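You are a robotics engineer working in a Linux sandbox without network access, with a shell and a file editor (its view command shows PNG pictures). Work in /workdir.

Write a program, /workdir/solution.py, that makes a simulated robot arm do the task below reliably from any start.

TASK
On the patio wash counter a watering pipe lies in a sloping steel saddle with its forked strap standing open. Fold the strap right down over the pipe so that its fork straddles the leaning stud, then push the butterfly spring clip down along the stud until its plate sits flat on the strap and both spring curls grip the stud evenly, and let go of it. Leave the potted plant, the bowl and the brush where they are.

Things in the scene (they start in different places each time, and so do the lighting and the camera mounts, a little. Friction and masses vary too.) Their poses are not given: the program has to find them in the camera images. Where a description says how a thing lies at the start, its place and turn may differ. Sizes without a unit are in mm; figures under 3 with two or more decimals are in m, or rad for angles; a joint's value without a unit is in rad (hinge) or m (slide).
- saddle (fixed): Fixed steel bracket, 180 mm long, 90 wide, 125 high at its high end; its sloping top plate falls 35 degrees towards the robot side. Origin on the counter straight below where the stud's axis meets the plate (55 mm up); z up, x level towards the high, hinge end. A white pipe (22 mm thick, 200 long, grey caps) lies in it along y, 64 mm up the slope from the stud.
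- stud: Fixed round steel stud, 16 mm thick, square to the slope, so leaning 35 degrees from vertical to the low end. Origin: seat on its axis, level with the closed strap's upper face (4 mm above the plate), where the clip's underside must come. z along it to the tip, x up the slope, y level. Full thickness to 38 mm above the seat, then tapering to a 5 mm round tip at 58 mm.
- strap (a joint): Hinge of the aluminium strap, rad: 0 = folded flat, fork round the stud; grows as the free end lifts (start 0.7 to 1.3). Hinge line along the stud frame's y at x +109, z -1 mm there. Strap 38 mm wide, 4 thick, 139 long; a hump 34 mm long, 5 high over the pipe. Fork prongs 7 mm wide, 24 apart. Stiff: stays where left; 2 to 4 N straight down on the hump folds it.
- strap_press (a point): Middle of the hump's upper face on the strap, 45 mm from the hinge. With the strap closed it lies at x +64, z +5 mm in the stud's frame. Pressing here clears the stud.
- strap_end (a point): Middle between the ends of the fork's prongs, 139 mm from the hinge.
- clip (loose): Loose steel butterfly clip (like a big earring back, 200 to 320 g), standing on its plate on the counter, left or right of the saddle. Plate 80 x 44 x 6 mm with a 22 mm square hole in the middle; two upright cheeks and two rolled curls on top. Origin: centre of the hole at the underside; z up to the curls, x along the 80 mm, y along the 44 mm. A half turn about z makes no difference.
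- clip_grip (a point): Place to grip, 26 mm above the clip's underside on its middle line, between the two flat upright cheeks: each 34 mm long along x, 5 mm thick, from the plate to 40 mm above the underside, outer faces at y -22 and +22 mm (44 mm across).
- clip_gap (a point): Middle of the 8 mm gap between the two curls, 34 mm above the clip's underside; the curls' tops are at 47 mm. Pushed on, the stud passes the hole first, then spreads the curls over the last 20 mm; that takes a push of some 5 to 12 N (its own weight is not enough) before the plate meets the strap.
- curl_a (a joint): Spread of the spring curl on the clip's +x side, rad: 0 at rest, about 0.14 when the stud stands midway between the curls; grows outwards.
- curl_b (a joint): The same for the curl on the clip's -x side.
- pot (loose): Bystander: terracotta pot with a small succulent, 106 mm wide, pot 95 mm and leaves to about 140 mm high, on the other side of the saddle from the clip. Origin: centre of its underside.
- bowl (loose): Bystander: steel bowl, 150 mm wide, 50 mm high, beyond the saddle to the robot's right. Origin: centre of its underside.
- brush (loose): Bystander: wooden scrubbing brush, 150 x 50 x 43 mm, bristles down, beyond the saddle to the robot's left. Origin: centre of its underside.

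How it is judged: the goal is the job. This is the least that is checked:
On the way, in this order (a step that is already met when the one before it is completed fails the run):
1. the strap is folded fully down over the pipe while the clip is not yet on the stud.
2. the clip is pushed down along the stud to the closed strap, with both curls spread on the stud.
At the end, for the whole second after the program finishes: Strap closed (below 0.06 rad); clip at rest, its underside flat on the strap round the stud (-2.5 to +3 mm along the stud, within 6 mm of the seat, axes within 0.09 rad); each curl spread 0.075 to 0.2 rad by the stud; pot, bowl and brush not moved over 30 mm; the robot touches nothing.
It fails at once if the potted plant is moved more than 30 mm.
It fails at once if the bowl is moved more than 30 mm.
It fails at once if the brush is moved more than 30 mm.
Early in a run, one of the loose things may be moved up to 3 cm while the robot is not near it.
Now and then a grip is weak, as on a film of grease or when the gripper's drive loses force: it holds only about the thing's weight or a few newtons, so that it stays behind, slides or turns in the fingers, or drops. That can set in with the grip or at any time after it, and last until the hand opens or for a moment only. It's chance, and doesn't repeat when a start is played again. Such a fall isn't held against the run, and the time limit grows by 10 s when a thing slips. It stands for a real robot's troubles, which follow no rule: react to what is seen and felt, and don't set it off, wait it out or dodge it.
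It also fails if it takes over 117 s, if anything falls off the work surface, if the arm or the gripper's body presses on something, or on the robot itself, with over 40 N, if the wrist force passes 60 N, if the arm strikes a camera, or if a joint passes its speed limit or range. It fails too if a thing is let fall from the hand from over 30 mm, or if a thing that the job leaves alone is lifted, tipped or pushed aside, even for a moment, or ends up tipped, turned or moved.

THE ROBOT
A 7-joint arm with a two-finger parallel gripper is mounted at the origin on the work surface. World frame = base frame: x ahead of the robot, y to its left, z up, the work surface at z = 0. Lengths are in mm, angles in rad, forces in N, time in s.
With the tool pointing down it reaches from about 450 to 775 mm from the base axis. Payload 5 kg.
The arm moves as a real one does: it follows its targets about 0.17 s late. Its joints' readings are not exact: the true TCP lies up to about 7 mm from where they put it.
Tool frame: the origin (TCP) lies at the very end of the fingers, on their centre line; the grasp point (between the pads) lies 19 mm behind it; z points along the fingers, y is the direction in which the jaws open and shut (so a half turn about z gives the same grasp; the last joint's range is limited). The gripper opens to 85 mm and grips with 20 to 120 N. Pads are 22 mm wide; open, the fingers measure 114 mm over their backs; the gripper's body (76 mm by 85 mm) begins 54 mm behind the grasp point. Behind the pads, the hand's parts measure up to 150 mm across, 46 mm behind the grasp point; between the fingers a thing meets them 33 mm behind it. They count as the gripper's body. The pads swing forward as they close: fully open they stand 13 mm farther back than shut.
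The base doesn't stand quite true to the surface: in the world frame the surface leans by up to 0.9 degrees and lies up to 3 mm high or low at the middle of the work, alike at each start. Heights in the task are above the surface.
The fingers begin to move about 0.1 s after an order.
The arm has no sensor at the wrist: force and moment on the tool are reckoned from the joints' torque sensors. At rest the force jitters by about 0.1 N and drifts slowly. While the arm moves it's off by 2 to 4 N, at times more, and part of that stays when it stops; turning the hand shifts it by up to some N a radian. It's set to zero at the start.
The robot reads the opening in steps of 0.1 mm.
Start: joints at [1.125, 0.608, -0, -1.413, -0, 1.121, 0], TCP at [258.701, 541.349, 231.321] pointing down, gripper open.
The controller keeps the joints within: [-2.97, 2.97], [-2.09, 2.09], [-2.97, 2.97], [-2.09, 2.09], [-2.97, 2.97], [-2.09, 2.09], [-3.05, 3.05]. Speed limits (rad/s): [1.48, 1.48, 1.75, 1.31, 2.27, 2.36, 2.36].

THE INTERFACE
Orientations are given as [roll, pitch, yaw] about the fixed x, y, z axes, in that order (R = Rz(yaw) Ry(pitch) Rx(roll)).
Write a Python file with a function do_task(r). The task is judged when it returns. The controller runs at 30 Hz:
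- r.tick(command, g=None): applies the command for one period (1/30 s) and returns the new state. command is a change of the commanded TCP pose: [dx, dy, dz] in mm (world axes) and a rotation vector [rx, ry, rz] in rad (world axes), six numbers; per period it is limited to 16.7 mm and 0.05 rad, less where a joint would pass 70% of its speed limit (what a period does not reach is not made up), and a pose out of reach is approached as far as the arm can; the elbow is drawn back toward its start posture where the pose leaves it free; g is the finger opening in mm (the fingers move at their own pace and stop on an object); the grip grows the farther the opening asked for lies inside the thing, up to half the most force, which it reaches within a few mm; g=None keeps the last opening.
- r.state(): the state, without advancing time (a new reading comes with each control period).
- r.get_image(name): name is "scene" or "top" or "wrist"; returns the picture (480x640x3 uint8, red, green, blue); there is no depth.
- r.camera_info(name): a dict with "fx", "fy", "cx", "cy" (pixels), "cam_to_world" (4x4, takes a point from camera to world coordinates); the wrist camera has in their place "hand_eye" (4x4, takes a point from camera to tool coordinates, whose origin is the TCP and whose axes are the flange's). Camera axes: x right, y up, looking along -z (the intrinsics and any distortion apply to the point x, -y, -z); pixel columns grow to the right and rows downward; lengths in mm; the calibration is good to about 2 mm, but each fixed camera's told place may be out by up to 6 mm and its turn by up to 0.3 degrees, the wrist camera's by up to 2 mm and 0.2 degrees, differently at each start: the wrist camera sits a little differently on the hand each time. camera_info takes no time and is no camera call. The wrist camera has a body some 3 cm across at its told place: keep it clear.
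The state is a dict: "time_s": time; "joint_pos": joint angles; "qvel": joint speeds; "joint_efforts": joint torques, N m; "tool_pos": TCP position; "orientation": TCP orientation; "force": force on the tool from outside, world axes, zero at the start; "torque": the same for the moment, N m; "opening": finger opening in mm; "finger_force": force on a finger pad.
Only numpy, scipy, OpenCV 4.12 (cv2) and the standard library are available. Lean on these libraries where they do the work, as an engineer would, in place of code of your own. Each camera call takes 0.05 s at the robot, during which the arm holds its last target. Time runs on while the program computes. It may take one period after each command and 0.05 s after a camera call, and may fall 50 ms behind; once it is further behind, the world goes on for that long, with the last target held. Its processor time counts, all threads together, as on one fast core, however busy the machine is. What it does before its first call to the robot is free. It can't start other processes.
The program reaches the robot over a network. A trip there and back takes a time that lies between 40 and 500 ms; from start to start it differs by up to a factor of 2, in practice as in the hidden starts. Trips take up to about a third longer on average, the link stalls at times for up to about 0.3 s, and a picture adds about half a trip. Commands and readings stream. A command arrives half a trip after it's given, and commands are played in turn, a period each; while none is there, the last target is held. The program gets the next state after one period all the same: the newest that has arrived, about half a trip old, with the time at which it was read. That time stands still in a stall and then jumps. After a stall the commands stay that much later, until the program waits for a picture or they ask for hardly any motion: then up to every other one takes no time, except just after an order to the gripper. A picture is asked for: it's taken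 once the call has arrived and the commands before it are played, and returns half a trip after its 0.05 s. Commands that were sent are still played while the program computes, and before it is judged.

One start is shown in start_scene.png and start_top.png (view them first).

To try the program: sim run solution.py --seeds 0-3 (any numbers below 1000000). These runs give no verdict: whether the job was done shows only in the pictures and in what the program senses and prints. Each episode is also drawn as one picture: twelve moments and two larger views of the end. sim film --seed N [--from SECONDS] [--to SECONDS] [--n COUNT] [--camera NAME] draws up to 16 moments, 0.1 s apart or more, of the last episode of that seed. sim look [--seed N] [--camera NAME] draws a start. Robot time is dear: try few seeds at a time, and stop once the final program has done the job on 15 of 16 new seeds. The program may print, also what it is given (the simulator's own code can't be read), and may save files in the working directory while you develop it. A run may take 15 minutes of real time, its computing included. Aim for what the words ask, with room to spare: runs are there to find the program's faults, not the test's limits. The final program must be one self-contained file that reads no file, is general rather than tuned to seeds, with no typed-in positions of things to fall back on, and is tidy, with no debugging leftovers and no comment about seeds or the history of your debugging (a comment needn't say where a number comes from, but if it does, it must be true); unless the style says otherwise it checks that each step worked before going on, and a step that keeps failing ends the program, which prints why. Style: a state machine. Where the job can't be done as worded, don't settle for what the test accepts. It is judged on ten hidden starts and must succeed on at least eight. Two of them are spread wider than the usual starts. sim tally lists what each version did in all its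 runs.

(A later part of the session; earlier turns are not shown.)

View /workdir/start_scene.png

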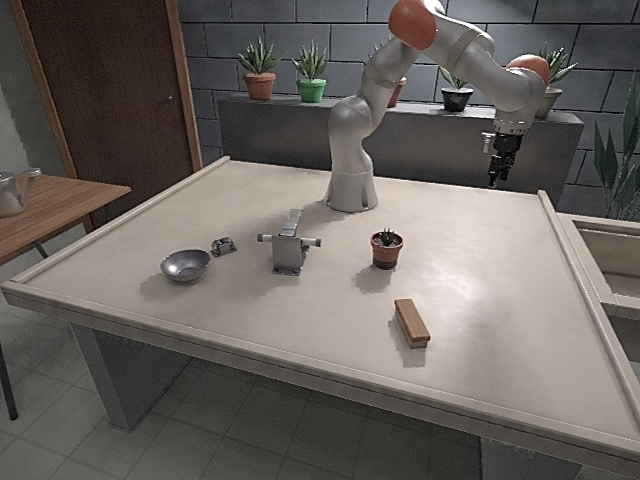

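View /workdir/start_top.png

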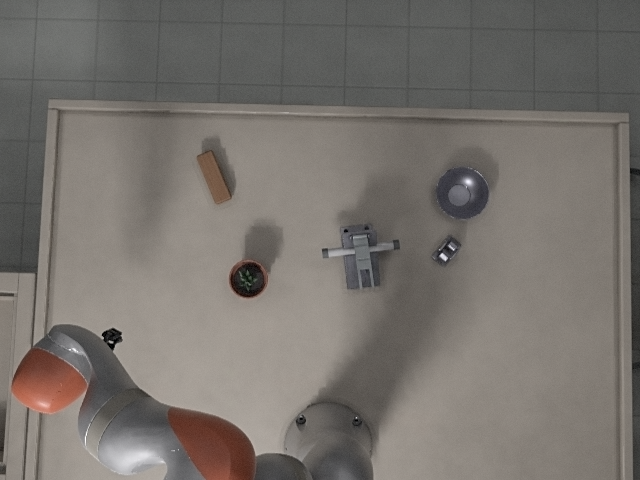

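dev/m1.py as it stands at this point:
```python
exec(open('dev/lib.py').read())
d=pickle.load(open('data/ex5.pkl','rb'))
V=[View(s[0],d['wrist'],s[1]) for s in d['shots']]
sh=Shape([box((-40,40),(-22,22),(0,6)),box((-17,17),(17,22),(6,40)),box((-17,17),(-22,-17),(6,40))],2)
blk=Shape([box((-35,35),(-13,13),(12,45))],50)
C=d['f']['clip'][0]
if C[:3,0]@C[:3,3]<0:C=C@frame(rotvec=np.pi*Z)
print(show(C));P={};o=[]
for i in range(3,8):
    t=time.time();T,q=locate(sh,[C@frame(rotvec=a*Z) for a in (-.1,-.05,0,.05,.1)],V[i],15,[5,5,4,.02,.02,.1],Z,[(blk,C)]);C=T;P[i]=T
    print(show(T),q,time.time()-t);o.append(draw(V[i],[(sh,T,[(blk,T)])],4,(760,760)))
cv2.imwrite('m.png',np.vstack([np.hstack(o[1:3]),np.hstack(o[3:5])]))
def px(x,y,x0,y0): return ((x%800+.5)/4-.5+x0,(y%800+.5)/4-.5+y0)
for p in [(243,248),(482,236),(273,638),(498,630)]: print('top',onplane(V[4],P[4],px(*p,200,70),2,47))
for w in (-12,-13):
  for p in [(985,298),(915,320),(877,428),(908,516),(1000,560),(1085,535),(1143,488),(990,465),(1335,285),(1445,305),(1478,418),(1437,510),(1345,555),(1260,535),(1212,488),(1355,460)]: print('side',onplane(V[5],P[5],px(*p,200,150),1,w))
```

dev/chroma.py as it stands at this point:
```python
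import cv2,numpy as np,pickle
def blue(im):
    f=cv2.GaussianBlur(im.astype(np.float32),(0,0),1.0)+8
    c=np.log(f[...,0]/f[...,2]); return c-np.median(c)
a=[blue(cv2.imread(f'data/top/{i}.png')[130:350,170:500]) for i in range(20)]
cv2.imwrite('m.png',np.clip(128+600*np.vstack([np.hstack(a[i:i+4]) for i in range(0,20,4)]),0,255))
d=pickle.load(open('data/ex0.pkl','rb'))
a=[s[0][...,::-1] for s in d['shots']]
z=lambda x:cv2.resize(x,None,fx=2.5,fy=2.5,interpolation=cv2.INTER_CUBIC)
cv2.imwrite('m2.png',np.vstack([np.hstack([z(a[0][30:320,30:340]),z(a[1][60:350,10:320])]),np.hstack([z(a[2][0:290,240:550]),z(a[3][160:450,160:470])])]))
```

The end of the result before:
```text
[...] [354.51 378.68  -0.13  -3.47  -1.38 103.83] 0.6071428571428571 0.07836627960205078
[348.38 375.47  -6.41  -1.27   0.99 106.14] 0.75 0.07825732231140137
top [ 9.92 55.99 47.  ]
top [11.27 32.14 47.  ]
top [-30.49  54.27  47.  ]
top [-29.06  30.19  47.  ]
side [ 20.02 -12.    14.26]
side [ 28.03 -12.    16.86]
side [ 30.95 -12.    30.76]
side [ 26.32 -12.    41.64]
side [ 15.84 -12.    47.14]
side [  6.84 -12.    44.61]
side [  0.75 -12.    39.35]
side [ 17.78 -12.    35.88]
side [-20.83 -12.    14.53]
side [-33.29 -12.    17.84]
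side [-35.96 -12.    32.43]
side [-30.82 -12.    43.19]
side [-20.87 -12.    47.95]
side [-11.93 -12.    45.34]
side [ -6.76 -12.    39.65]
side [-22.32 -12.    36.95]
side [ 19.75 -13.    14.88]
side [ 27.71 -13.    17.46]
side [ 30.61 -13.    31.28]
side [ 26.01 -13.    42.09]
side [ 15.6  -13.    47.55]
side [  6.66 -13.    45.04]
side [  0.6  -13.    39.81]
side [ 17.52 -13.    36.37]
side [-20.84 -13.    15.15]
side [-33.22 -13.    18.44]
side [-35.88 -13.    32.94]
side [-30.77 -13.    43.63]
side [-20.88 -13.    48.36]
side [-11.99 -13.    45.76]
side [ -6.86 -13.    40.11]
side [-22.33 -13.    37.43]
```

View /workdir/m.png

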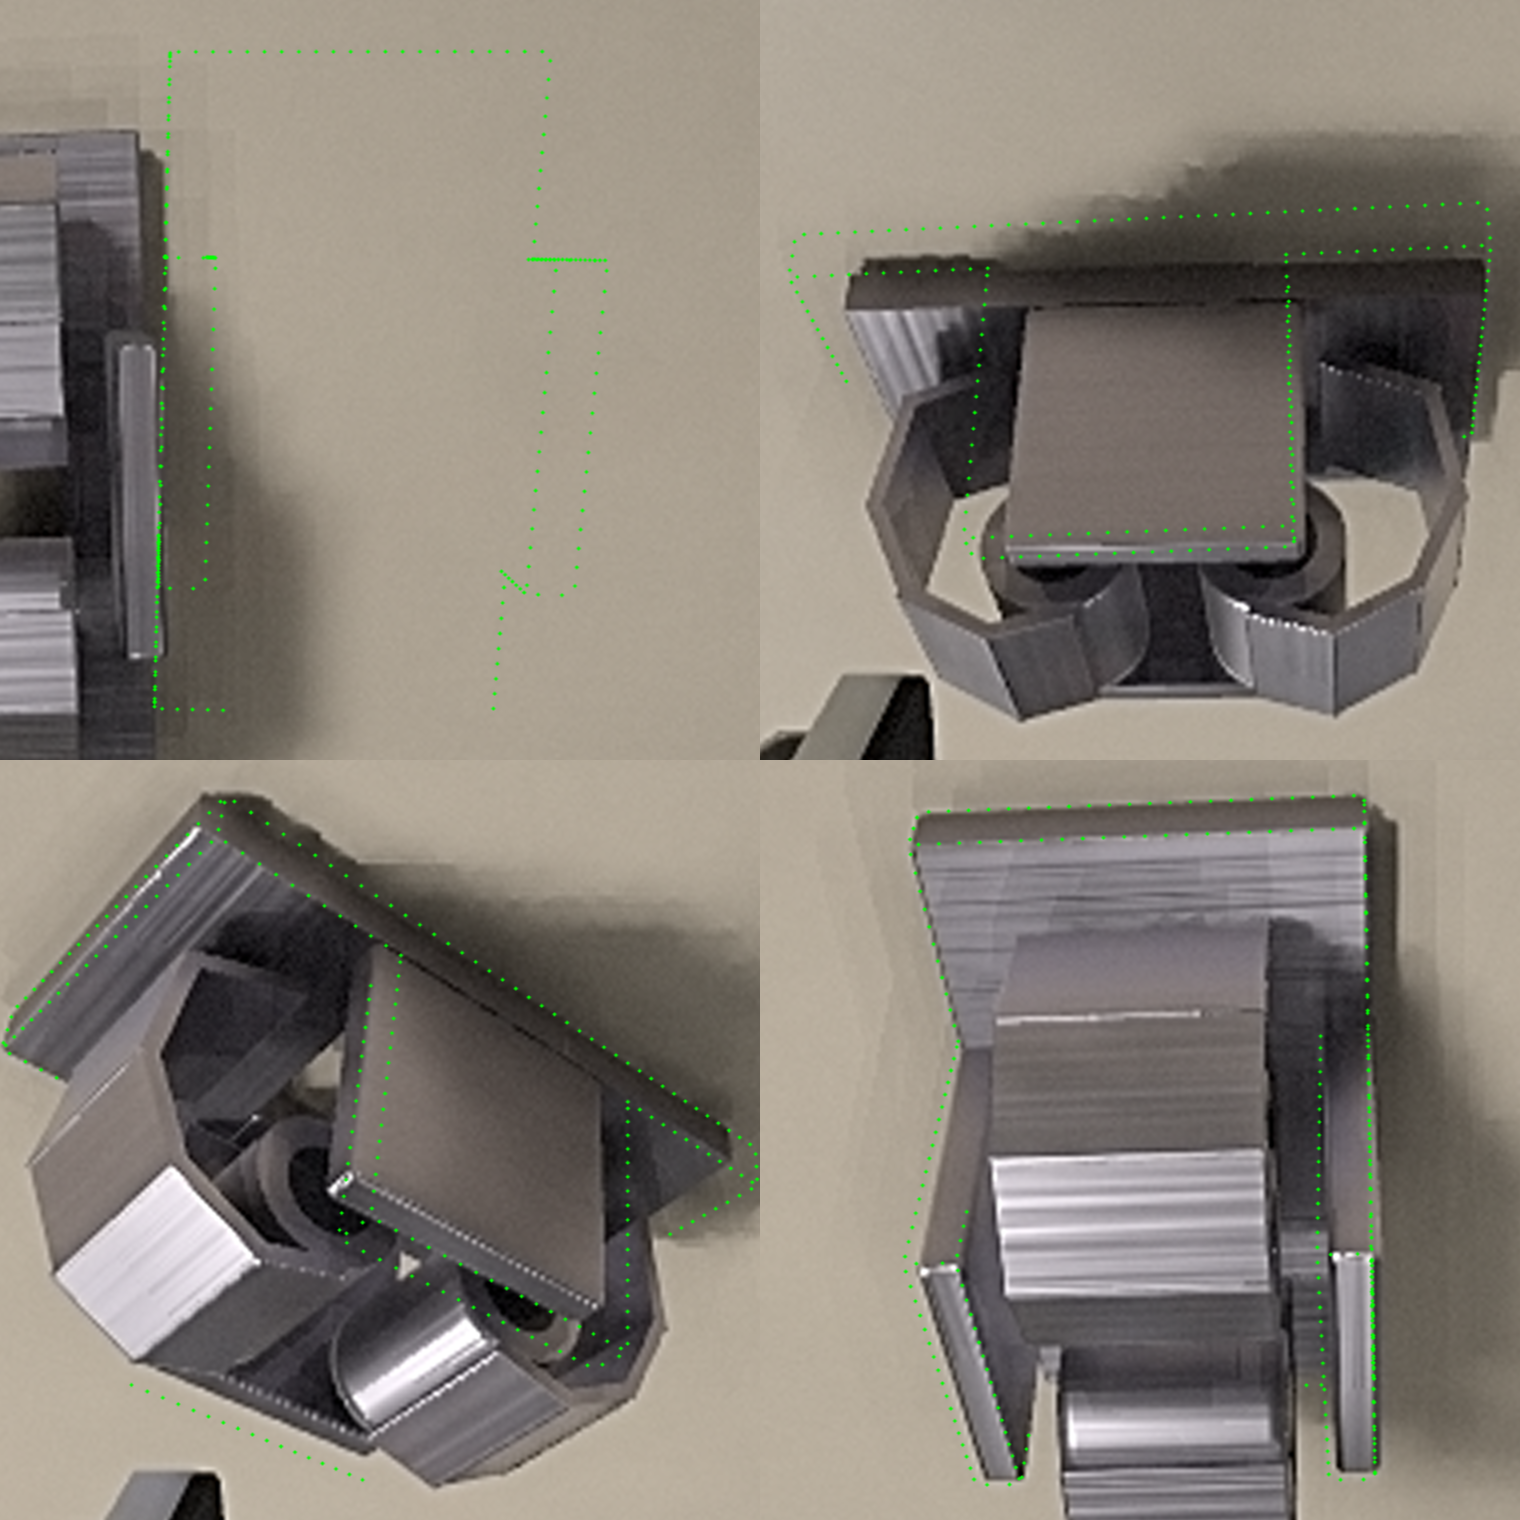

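```bash
cd /workdir; cat > dev/m1.py <<'E'
exec(open('dev/lib.py').read())
d=pickle.load(open('data/ex5.pkl','rb'))
V=[View(s[0],d['wrist'],s[1]) for s in d['shots']]
def px(x,y,x0,y0): return ((x%800+.5)/4-.5+x0,(y%800+.5)/4-.5+y0)
O={4:(200,70),5:(200,150),6:(170,110),7:(200,70)}
K={4:[((40,22,6),(192,64)),((40,-22,6),(558,48)),((-40,22,6),(249,700)),((-40,-22,6),(577,690)),((17,22,40),(162,282)),((-17,22,40),(192,591)),((17,-22,40),(578,263)),((-17,-22,40),(583,576))],
5:[((40,-22,6),(856,229)),((-40,-22,6),(1497,219)),((-40,-22,0),(1492,180)),((17,-22,40),(1017,466)),((-17,-22,40),(1314,461)),((17,-22,6),(1042,226)),((-17,-22,6),(1312,222))],
6:[((40,-22,6),(237,910)),((40,22,6),(42,1130)),((-40,-22,6),(770,1243)),((17,-22,40),(389,1257)),((-17,-22,40),(640,1386)),((17,17,40),(366,1275))],
7:[((40,22,6),(907,877)),((40,-22,6),(1364,853)),((40,22,0),(914,844)),((40,-22,0),(1361,823)),((17,22,40),(915,1294)),((17,-22,40),(1374,1279)),((-17,22,40),(981,1507)),((-17,-22,40),(1375,1497))]}
C=frame((350,375,-3),1.83*Z);P={}
for i,k in K.items():
    p=np.array([a for a,b in k]);q=np.array([px(*b,*O[i]) for a,b in k])
    r=optimize.least_squares(lambda c:(V[i].project(apply(C@frame(c[:3],c[3:]),p))-q).ravel(),np.zeros(6));P[i]=C@frame(r.x[:3],r.x[3:])
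    print(i,show(P[i]),r.fun)
for p in [(243,248),(482,236),(273,638),(498,630)]: print('top',onplane(V[4],P[4],px(*p,200,70),2,47))
for w in (-12,):
  for p in [(985,298),(915,320),(877,428),(908,516),(1000,560),(1085,535),(1143,488),(990,465),(1335,285),(1445,305),(1478,418),(1437,510),(1345,555),(1260,535),(1212,488),(1355,460)]: print('side',onplane(V[5],P[5],px(*p,200,150),1,w))
  for p in [(235,1038),(188,1135),(213,1248),(297,1345),(385,1362),(200,1140),(222,1240),(300,1330)]: print('obl',onplane(V[6],P[6],px(*p,*O[6]),1,w))
a=[s[0][...,::-1] for s in d['shots']]
z=lambda x,k:cv2.resize(x,None,fx=k,fy=k,interpolation=cv2.INTER_CUBIC)
cv2.imwrite('m.png',np.vstack([z(a[0][30:310,170:500],4),z(a[1][0:240,110:550],3)]))
E
python3 dev/m1.py
```

View /workdir/m.png

```text
4 [349.34 376.95  -5.77  -0.04  -0.08 105.53] [ 0.49  0.85  0.11  0.7   0.05 -0.52 -0.4  -1.27 -0.85 -0.71 -0.71  0.85  0.33 -0.55  0.99  0.53]
5 [349.06 375.64  -7.67  -0.68  -0.1  104.55] [ 0.39  0.   -0.18 -0.11  0.19  0.15 -0.11 -0.1   0.28  0.16 -0.48  0.   -0.11 -0.11]
6 [345.03 364.82 -27.1  -10.22  -3.42 109.74] [  7.53   5.78  18.94  -7.5    1.26 -13.23   2.97  -0.59  -1.12  -8.65 -30.09  22.72]
7 [348.39 374.8   -8.19   0.15  -0.35 105.76] [ 0.17 -0.24 -0.54  0.73  0.54 -0.47 -0.3  -0.22 -0.56  0.26  0.42 -0.03  0.12  0.21  0.21 -0.25]
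top [20.   11.89 47.  ]
top [ 20.15 -11.99  47.  ]
top [-20.46  12.1   47.  ]
top [-20.58 -11.98  47.  ]
side [ 25.34 -12.     9.94]
side [ 34.04 -12.    13.19]
side [ 36.82 -12.    29.07]
side [ 31.49 -12.    41.18]
side [ 19.96 -12.    47.06]
side [ 10.2  -12.    43.97]
side [  3.63 -12.    37.85]
side [ 22.34 -12.    34.45]
side [-19.91 -12.     8.75]
side [-33.89 -12.    12.12]
side [-36.97 -12.    28.83]
side [-31.3  -12.    41.27]
side [-20.31 -12.    46.95]
side [-10.41 -12.    44.25]
side [ -4.63 -12.    37.97]
side [-21.81 -12.    34.43]
obl [ 37.65 -12.    14.19]
obl [ 40.61 -12.    29.59]
obl [ 35.06 -12.    42.22]
obl [ 23.19 -12.    50.05]
obl [ 11.93 -12.    48.18]
obl [ 39.14 -12.    29.58]
obl [ 34.23 -12.    40.83]
obl [ 23.14 -12.    48.12]
```

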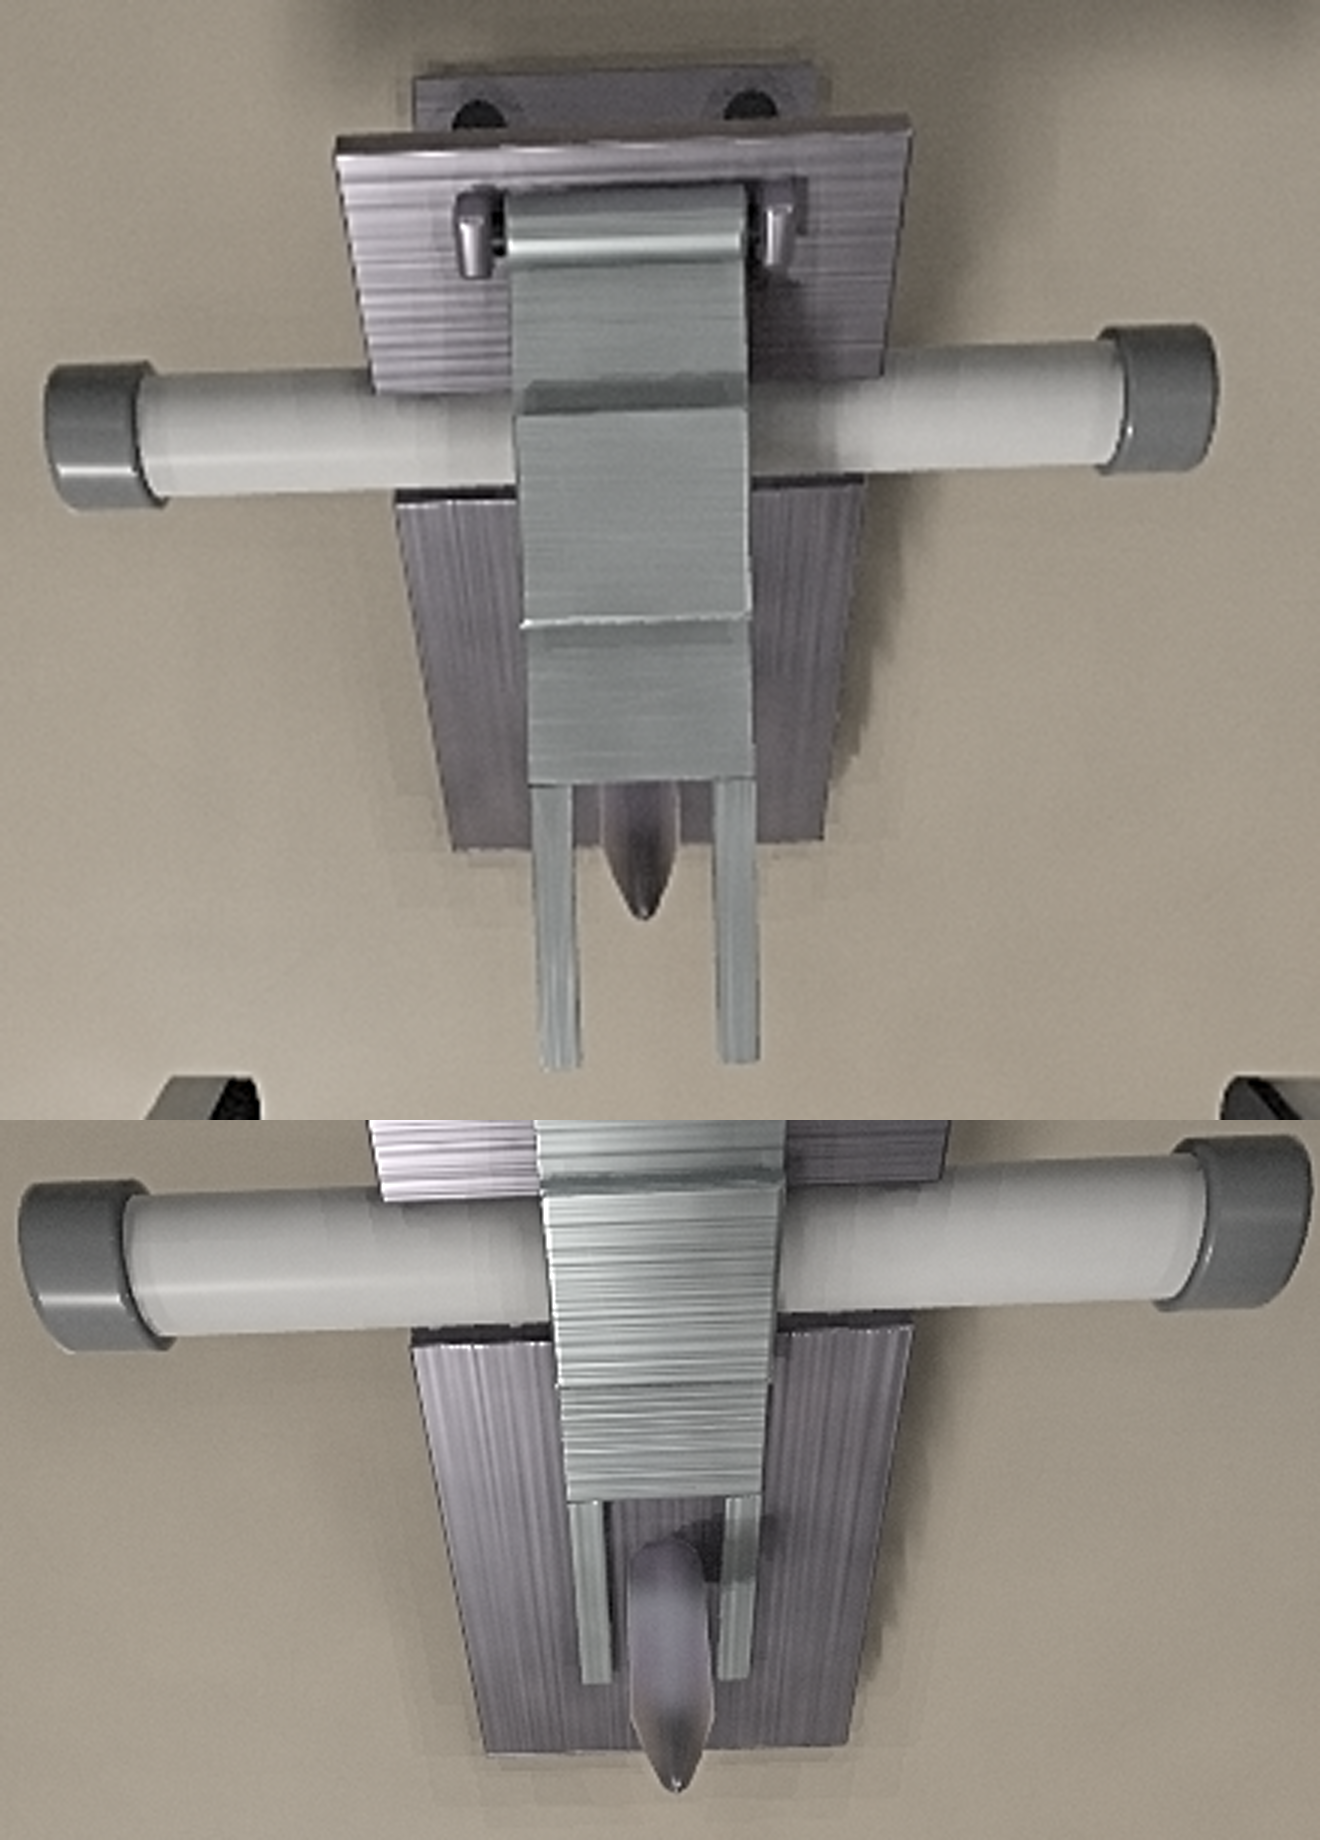

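```bash
cd /workdir; cat > dev/m2.py <<'E'
exec(open('dev/lib.py').read())
d=pickle.load(open('data/ex5.pkl','rb'));e=pickle.load(open('data/ex0.pkl','rb'))
V=[View(s[0],d['wrist'],s[1]) for s in d['shots']]
W=[View(s[0],e['wrist'],s[1]) for s in e['shots']]
SS=frame((0,0,55),-np.radians(35)*Y)@frame(4*Z)
a=lambda x,y:((x+.5)/4-.5+170,(y+.5)/4-.5+30)
b=lambda x,y:((x+.5)/3-.5+110,(y-1120+.5)/3-.5)
ST=d['f']['saddle'][0]@SS
k=[((-30,19,0),(583,1684)),((-30,-19,0),(748,1678)),((81,19,5),(540,1195)),((81,-19,5),(783,1186)),((47,19,5),(556,1387)),((47,-19,5),(773,1381)),((0,0,57),(676,1787))]
p=np.array([x for x,y in k]);q=np.array([b(*y) for x,y in k])
r=optimize.least_squares(lambda c:np.r_[(V[1].project(apply(ST@frame(c[:3],c[3:]),p))-q).ravel(),100*(ST[:3,:3]@c[3:])[:2]],np.zeros(6));P=ST@frame(r.x[:3],r.x[3:]);print(show(P@inv(SS)),r.fun)
for x in [(412,1346),(913,1326),(485,1752),(848,1744),(383,1201),(942,1179)]:print(onplane(V[1],P,b(*x),2,-4))
for x in [(567,1501),(762,1494)]:print('fork',onplane(V[1],P,b(*x),2,0))
for x in [(250,1193),(250,1333),(80,1181),(80,1352),(140,1181),(35,1183),(1180,1138),(1295,1136)]:print('pipe',onplane(V[1],P,b(*x),2,-10))
for x in [(334,154),(912,129),(373,393),(882,376),(394,503),(864,486),(453,851),(823,839)]:print(onplane(V[0],P,a(*x),2,-4))
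for x in [(413,76),(815,62),(478,118),(750,110)]:print('base',onplane(V[0],P@inv(SS),a(*x),2,5))
E
python3 dev/m2.py
```

```text
[578.9   34.85  -3.71  -0.06  -0.    -9.52] [-0.14 -0.28  0.18 -0.15 -0.26 -0.56  0.69 -0.75  0.07  1.6  -0.53  0.96 -0.06 -0.75 -0.11  0.02]
[51.53 44.63 -4.  ]
[ 51.78 -44.65  -4.  ]
[-56.69  44.93  -4.  ]
[-58.18 -45.37  -4.  ]
[76.78 45.04 -4.  ]
[ 76.83 -45.48  -4.  ]
fork [20.13 19.05  0.  ]
fork [ 20.14 -19.27   0.  ]
pipe [ 76.25  67.94 -10.  ]
pipe [ 51.82  74.7  -10.  ]
pipe [ 79.18  95.2  -10.  ]
pipe [ 49.39 106.75 -10.  ]
pipe [ 78.82  85.41 -10.  ]
pipe [ 79.15 102.67 -10.  ]
pipe [ 79.17 -84.73 -10.  ]
pipe [  78.78 -103.46  -10.  ]
[121.92  45.19  -4.  ]
[122.43 -44.81  -4.  ]
[76.99 45.39 -4.  ]
[ 76.72 -45.05  -4.  ]
[51.78 44.92 -4.  ]
[ 51.91 -44.3   -4.  ]
[-57.07  44.7   -4.  ]
[-57.06 -45.09  -4.  ]
base [128.51  44.52   5.  ]
base [128.22 -44.73   5.  ]
base [119.4   30.57   5.  ]
base [118.91 -30.26   5.  ]
```

```bash
cd /workdir; cat > dev/m3.py <<'E'
exec(open('dev/lib.py').read())
d=pickle.load(open('data/ex5.pkl','rb'));e=pickle.load(open('data/ex0.pkl','rb'))
V=[View(s[0],d['wrist'],s[1]) for s in d['shots']]
W=[View(s[0],e['wrist'],s[1]) for s in e['shots']]
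SS=frame((0,0,55),-np.radians(35)*Y)@frame(4*Z)
def saddle(p):
    w=(-p['w'],p['w'])
    return [box((p['x0'],p['x1']),w,(p['zt'],-4)),box((p['x2'],p['x3']),w,(p['zt'],-4)),
     extruded(circle(11,(64,p['pz'])),(-p['c0'],p['c0'])),*[extruded(circle(p['cr'],(64,p['pz'])),(s*p['c0'],s*p['c1'])) for s in(1,-1)],
     turned((8,-4),(8,38),(p['rm'],48),(2.5,56.5)),
     apply(inv(SS),box((p['b0'],p['b1']),w,(0,p['bh']))),apply(inv(SS),box((p['u0'],p['u1']),w,(p['bh'],116)))]
ps=dict(w=45,x0=-57,x1=51.6,x2=76.6,x3=122,zt=-10,pz=-10,c0=86,c1=102,cr=13.5,rm=5.4,b0=-50,b1=128.5,bh=5,u0=94,u1=100)
def strap(): return [box((-28,0),(-19,19),(-3,1)),box((-62,-28),(-19,19),(1,6)),box((-89,-62),(-19,19),(-3,1)),box((-139,-89),(12,19),(-3,1)),box((-139,-89),(-19,-12),(-3,1))]
STR=Shape(strap(),3)
def clip(p):
    o=[box((-40,40),(-22,22),(0,6))]
    q=np.array([(p['ax'],6),(p['bx'],p['bz']),(p['cx'],p['cz']),(p['dx'],p['dz']),(p['ex'],p['ez']),(p['fx'],p['fz'])]); inn=q+(np.array([20,28])-q)*0.1
    for s in (1,-1):
        o.append(box((-p['kx'],p['kx']),(s*p['k0'],s*p['k1']),(6,p['kz'])))
        o+= [extruded(np.r_[q[i:i+2],inn[i:i+2]]*[s,1],(-p['w'],p['w'])) for i in range(5)]
        o.append(extruded(circle(p['r'],(s*(4+p['r']),34)),(-p['w'],p['w'])))
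    return o
pc=dict(ax=18,bx=34,bz=12.6,cx=37,cz=29,dx=31.4,dz=41.2,ex=20.2,ez=47,fx=10.3,fz=44,w=12,r=9,kx=17,k0=17,k1=22,kz=40)
def calib(fn,p,obs,sp):
    keys=list(p)
    for it in range(4):
        sh=Shape(fn(p),sp);rows=[];rhs=[]
        # displacement of every edge sample per unit of each parameter
        D=[]
        for k in keys:
            s2=Shape(fn({**p,k:p[k]+0.01}),sp)
            from scipy.spatial import cKDTree
            dd,j=cKDTree(s2.points).query(sh.points); D.append(np.where((dd<0.03)[:,None],s2.points[j]-sh.points,0)/0.01)
        tree=cKDTree(sh.points)
        for n,o in enumerate(obs):
            v,T,scr=o;T,q=refine(sh,T,v,np.array([5,5,5,.02,.02,.02]),scr);o[1]=T
            if it==3:print(show(T),q)
            P,t=sh.edges_seen(T,v,scr);j=tree.query(P)[1];px,nn=edge_pixels(v,T,P,t);off,st=nearest_edges(v,px,nn,2)
            w=st/np.sqrt(1+(off/.6)**2)
            J=np.zeros((len(P),len(keys)+2+6*len(obs)))
            for k in range(len(keys)):J[:,k]=((v.project(apply(T,P+0.01*D[k][j]))-px)*nn).sum(1)/.01
            u=(px-v.centre);J[:,len(keys)]=(u*nn).sum(1)*.01;J[:,len(keys)+1]=(u*nn).sum(1)*((u/v.focal)**2).sum(1)*.01
            for k in range(6):
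                c=np.eye(6)[k]*1e-3*(1 if k<3 else .01);J[:,len(keys)+2+6*n+k]=((v.project(apply(T@frame(c[:3],c[3:]),P))-px)*nn).sum(1)/1e-3
            rows.append(J*w[:,None]);rhs.append(off*w)
        A=np.vstack(rows);b=np.concatenate(rhs);H=A.T@A+np.eye(A.shape[1])*.3
        if it==3: x=np.linalg.solve(H,A.T@b);print('focal%,k1%',x[len(keys):len(keys)+2],np.sqrt(np.diag(inv(H)))[len(keys):len(keys)+2]*.4)
        H[len(keys),len(keys)]+=1e6;H[len(keys)+1,len(keys)+1]+=1e6
        if 'x0' in p: H[0,0]+=1e6
        x=np.linalg.solve(H,A.T@b)
        p={k:p[k]+x[i] for i,k in enumerate(keys)}
    print({k:round(float(v),2) for k,v in p.items()});return Shape(fn(p),sp)
sh=Shape(saddle(ps),3);obs=[]
S0=CounterMap(View(e['top'][1],e['top'][0])).things()['saddle'][0]
for S,vs in((d['f']['saddle'][0],V[:3]),(S0,W[:4])):
  for v in vs:
    t=time.time();T,q=locate(sh,[S@frame((0,0,z),a*Z)@SS for a in(-.04,-.02,0,.02,.04) for z in (-4,3)],v,20,[5,5,5,.02,.02,.02],Z);S=T@inv(SS)
    an=np.arange(0,1.45,.01);sc=[]
    for a in an:
        H=T@frame((109,0,-1),a*Y);px,nn=edge_pixels(v,H,*STR.edges_seen(H,v));sc.append((sample(v.grain,px[None]/2)[0]*doubled(nn)).sum(1).mean())
    a=an[np.argmax(sc)];print(show(S),q,a,max(sc),time.time()-t);obs.append([v,T,[(STR,T@frame((109,0,-1),a*Y))]])
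sh=calib(saddle,ps,obs,3)
o=[draw(v,[(sh,T,s),(*s[0],())],2,(760,560)) for v,T,s in obs]
cv2.imwrite('m.png',np.vstack([np.hstack([o[0],o[2]]),np.hstack(o[3:5]),np.hstack(o[5:7])]))
sh=Shape(clip(pc),2);obs=[]
for v in V[3:8]:
    T,q=locate(sh,[frame((349,376,-6),1.84*Z)],v,10,[5,5,5,.02,.02,.05],Z);obs.append([v,T,[]])
sh=calib(clip,pc,obs,2)
o=[draw(v,[(sh,T,s)],4,(760,760)) for v,T,s in obs]
cv2.imwrite('m2.png',np.vstack([np.hstack(o[1:3]),np.hstack(o[3:5])]))
E
python3 dev/m3.py
```

View /workdir/m.png

View /workdir/m2.png

```text
[578.57  35.28  -5.38   0.04   0.37  -9.46] 0.7398058252427184 0.74 0.43120004116696115 0.18111300468444824
[578.45  35.05  -2.41  -0.02   0.47  -9.48] 0.7780429594272077 0.0 0.5963649632389272 0.17000126838684082
[578.05  34.7   -2.2   -0.12   0.52  -9.58] 0.7398119122257053 0.0 0.5907416653588622 0.16109275817871094
[473.74  25.72   0.26  -0.24  -0.4  -21.7 ] 0.7249022164276402 1.18 0.459295526133205 0.19613218307495117
[473.13  24.83   0.37  -0.32  -0.36 -21.69] 0.710455764075067 1.18 0.3960429916160917 0.20108699798583984
[472.82  25.82  -3.44  -0.1   -0.27 -21.99] 0.662870159453303 1.2 0.44582040906592335 0.17674875259399414
[476.5   23.59  -1.23  -0.87  -0.81 -22.08] 0.7053072625698324 1.18 0.4042858514318206 0.20263433456420898
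[577.3   35.24  55.95   0.16 -35.8   -9.61] 0.8967032967032967
[576.64  35.36  57.06  -0.01 -35.39  -9.49] 0.8548387096774194
[576.19  35.14  55.76  -0.05 -34.73  -9.53] 0.7580071174377224
[470.8   27.08  58.68  -0.23 -35.12 -21.53] 0.8558139534883721
[470.27  26.27  59.11  -0.41 -35.   -21.44] 0.8456973293768546
[470.79  26.25  54.1   -0.24 -35.45 -21.69] 0.6892307692307692
[473.65  26.51  56.56  -0.89 -35.79 -21.58] 0.7966339410939691
focal%,k1% [0.04 0.36] [0.1  0.12]
{'w': 45.0, 'x0': -57.82, 'x1': 51.91, 'x2': 76.56, 'x3': 121.96, 'zt': -9.65, 'pz': -10.66, 'c0': 87.19, 'c1': 103.99, 'cr': 13.19, 'rm': 5.15, 'b0': -47.52, 'b1': 129.7, 'bh': 4.87, 'u0': 94.2, 'u1': 100.53}
[349.07 377.68  -4.48   0.19  -0.57 105.64] 0.8444108761329305
[349.28 376.6   -5.08   0.04   0.21 105.77] 0.8062992125984252
[349.95 375.66  -6.48   0.08   0.1  105.48] 0.8890625
[349.32 375.96  -6.56  -0.13  -0.28 105.36] 0.8164179104477612
[348.35 375.87  -6.7   -0.06  -0.28 105.81] 0.7927215189873418
focal%,k1% [ 0.14 -1.08] [0.16 0.56]
{'ax': 18.59, 'bx': 34.17, 'bz': 12.07, 'cx': 36.64, 'cz': 28.24, 'dx': 31.16, 'dz': 40.77, 'ex': 20.12, 'ez': 46.71, 'fx': 10.33, 'fz': 43.5, 'w': 11.95, 'r': 9.07, 'kx': 16.94, 'k0': 16.96, 'k1': 21.78, 'kz': 39.67}
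```

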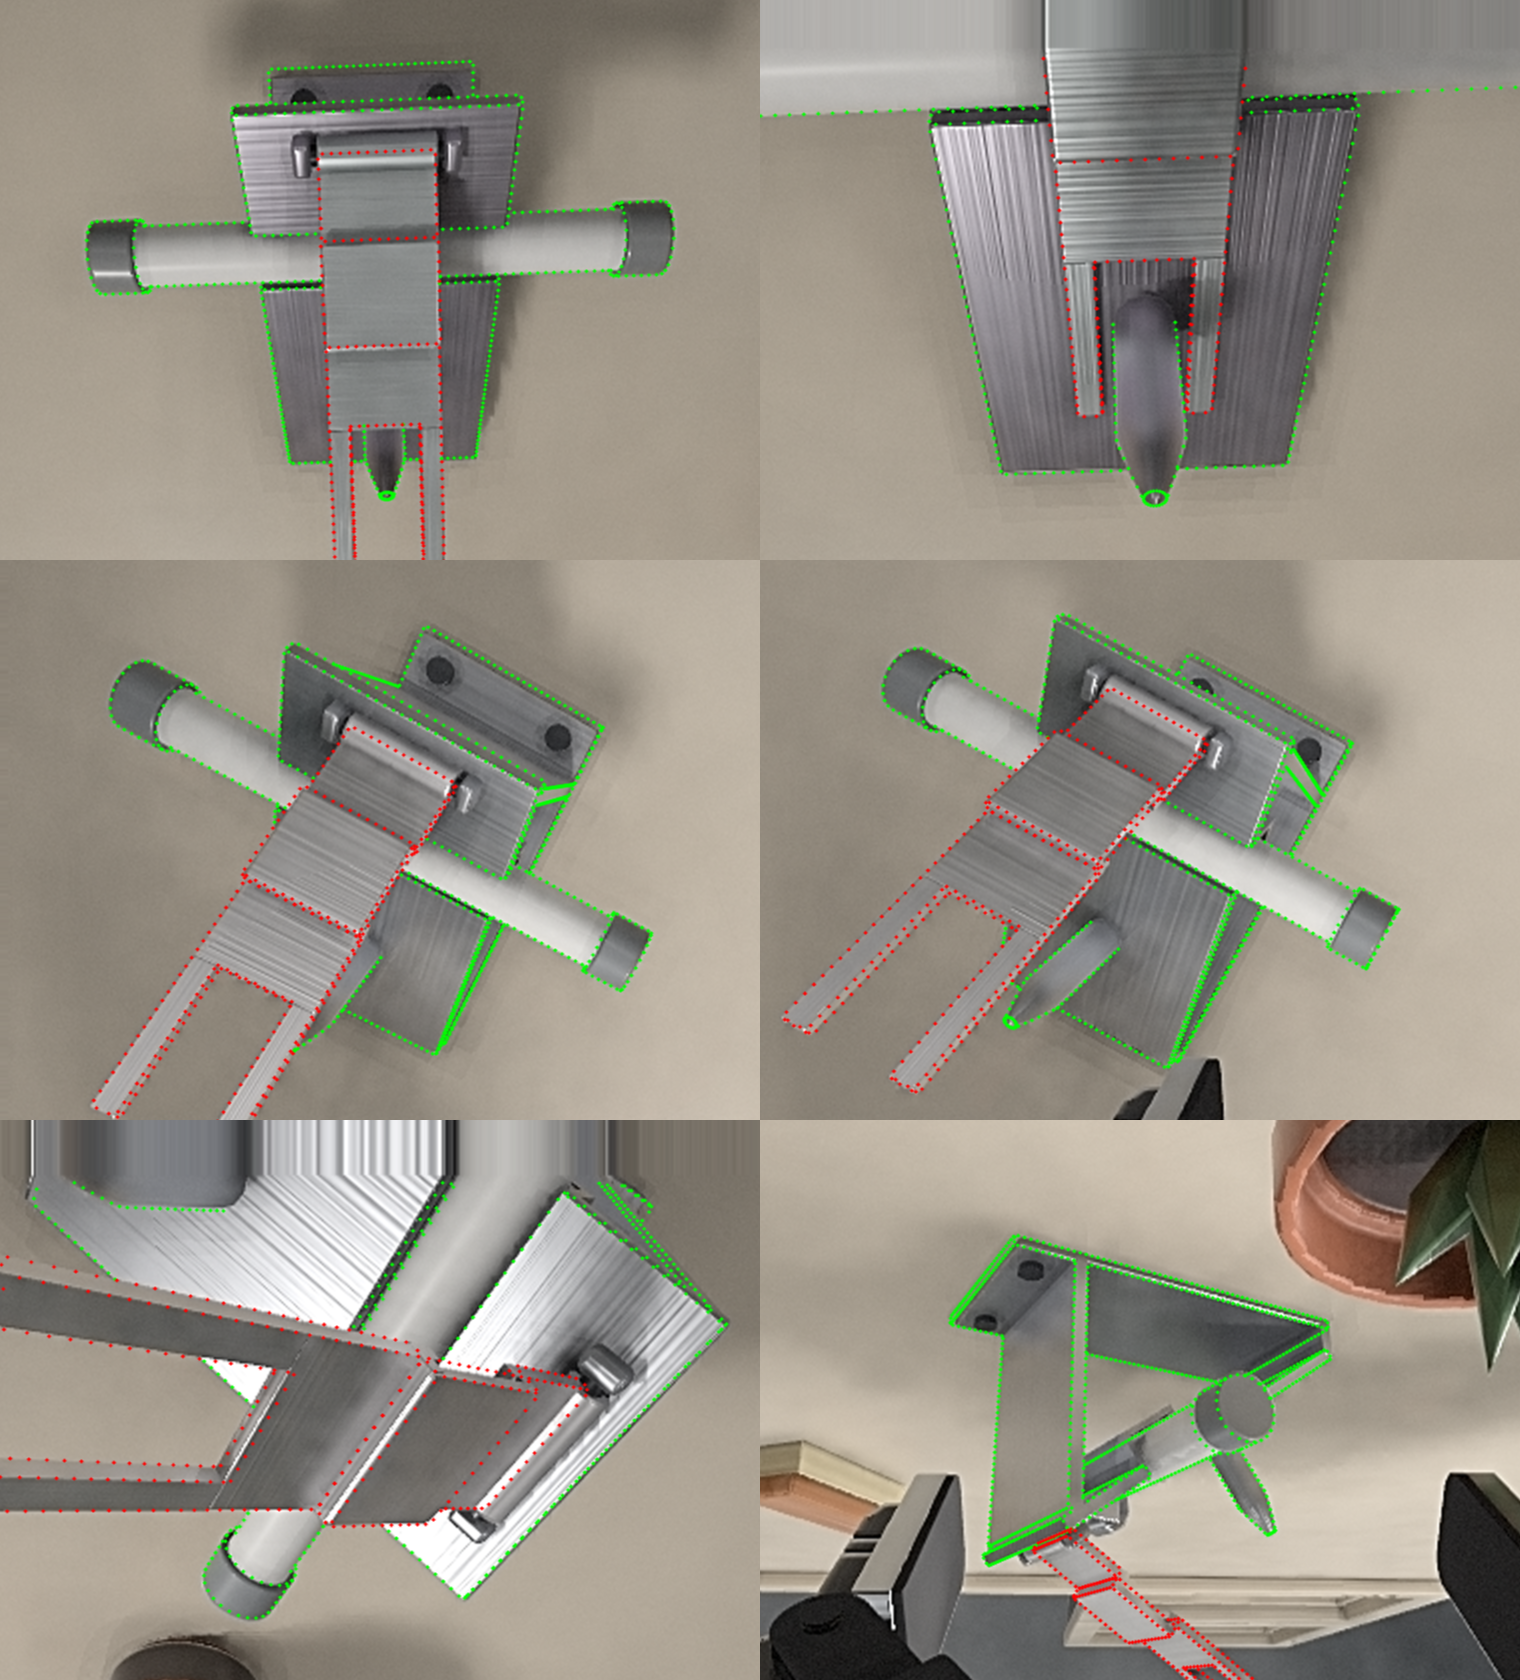

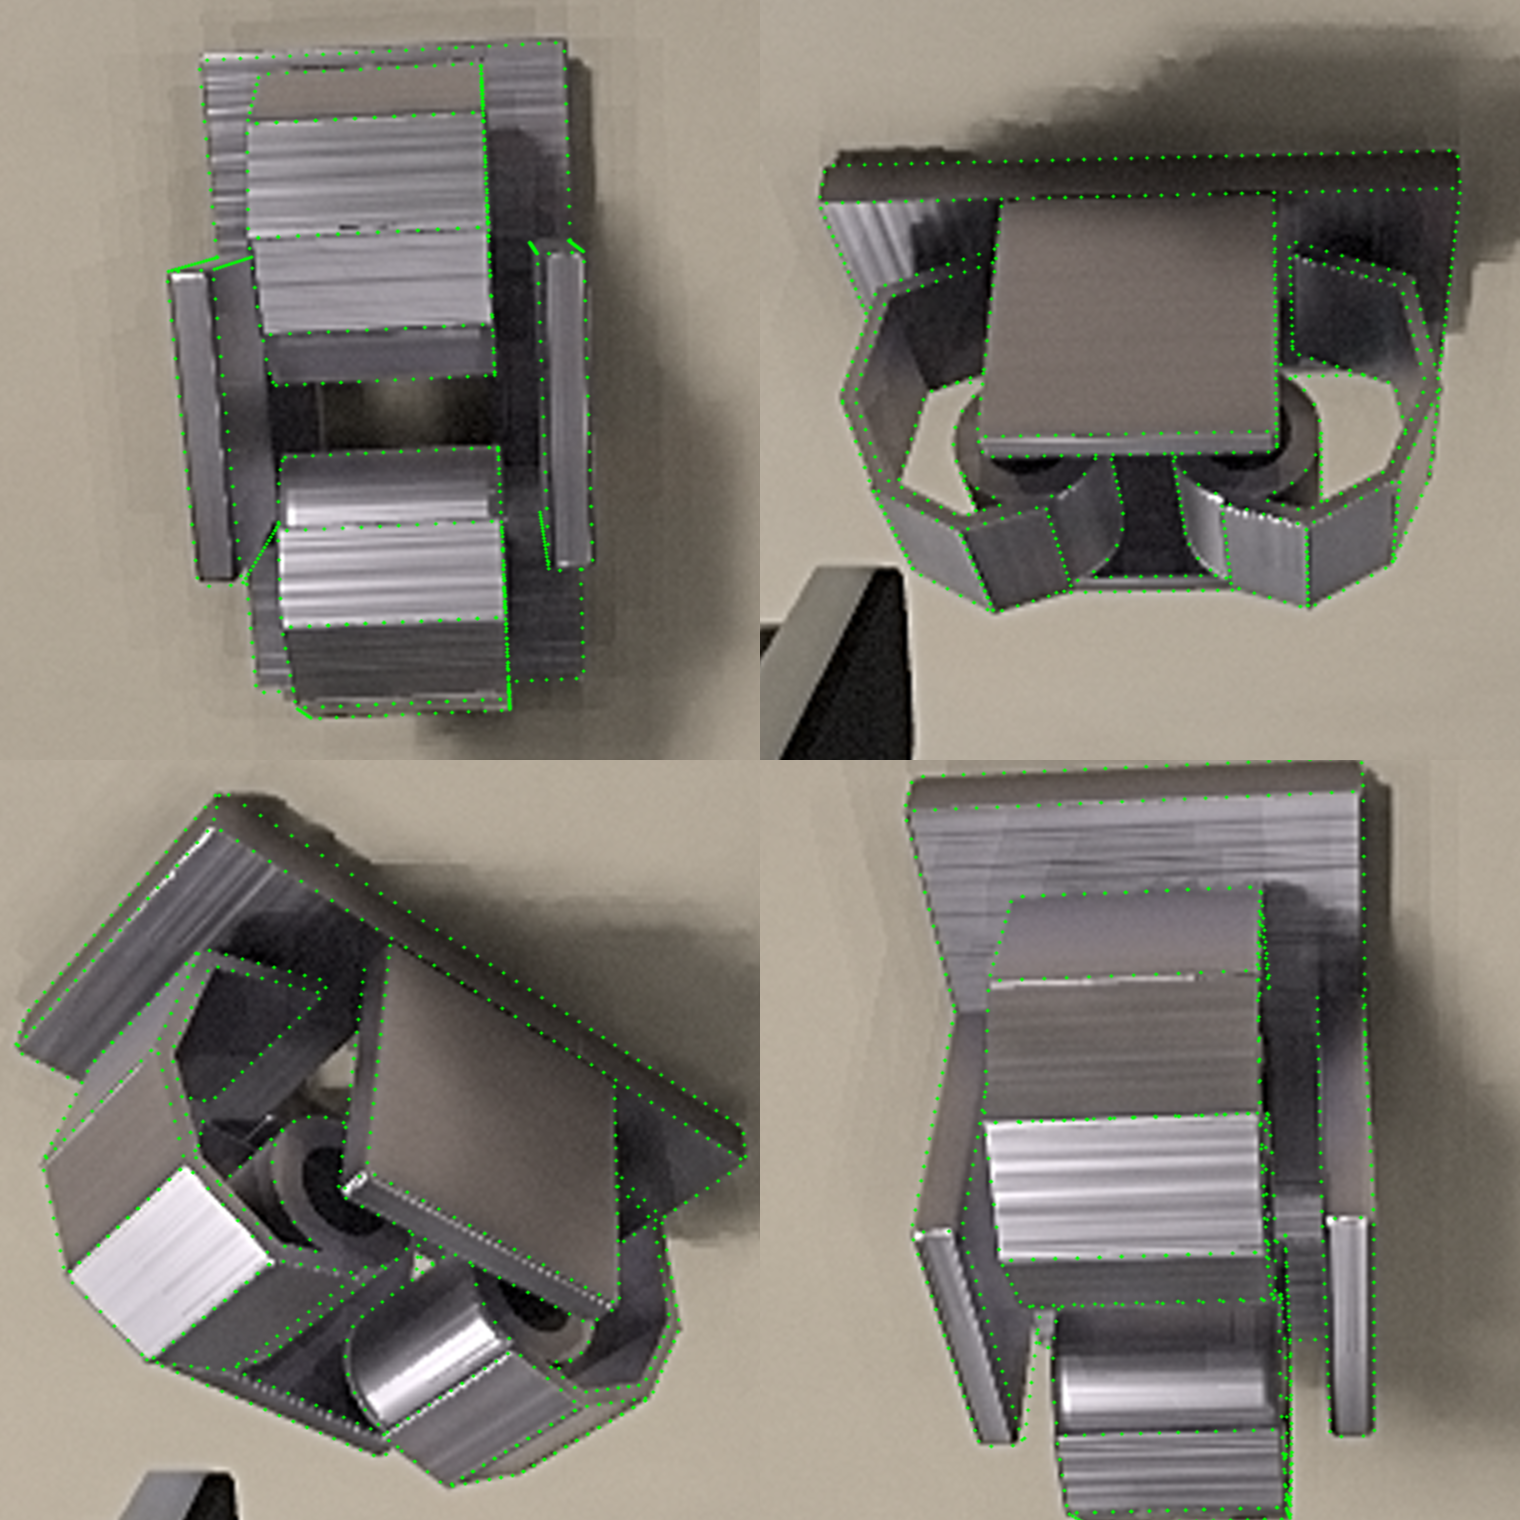

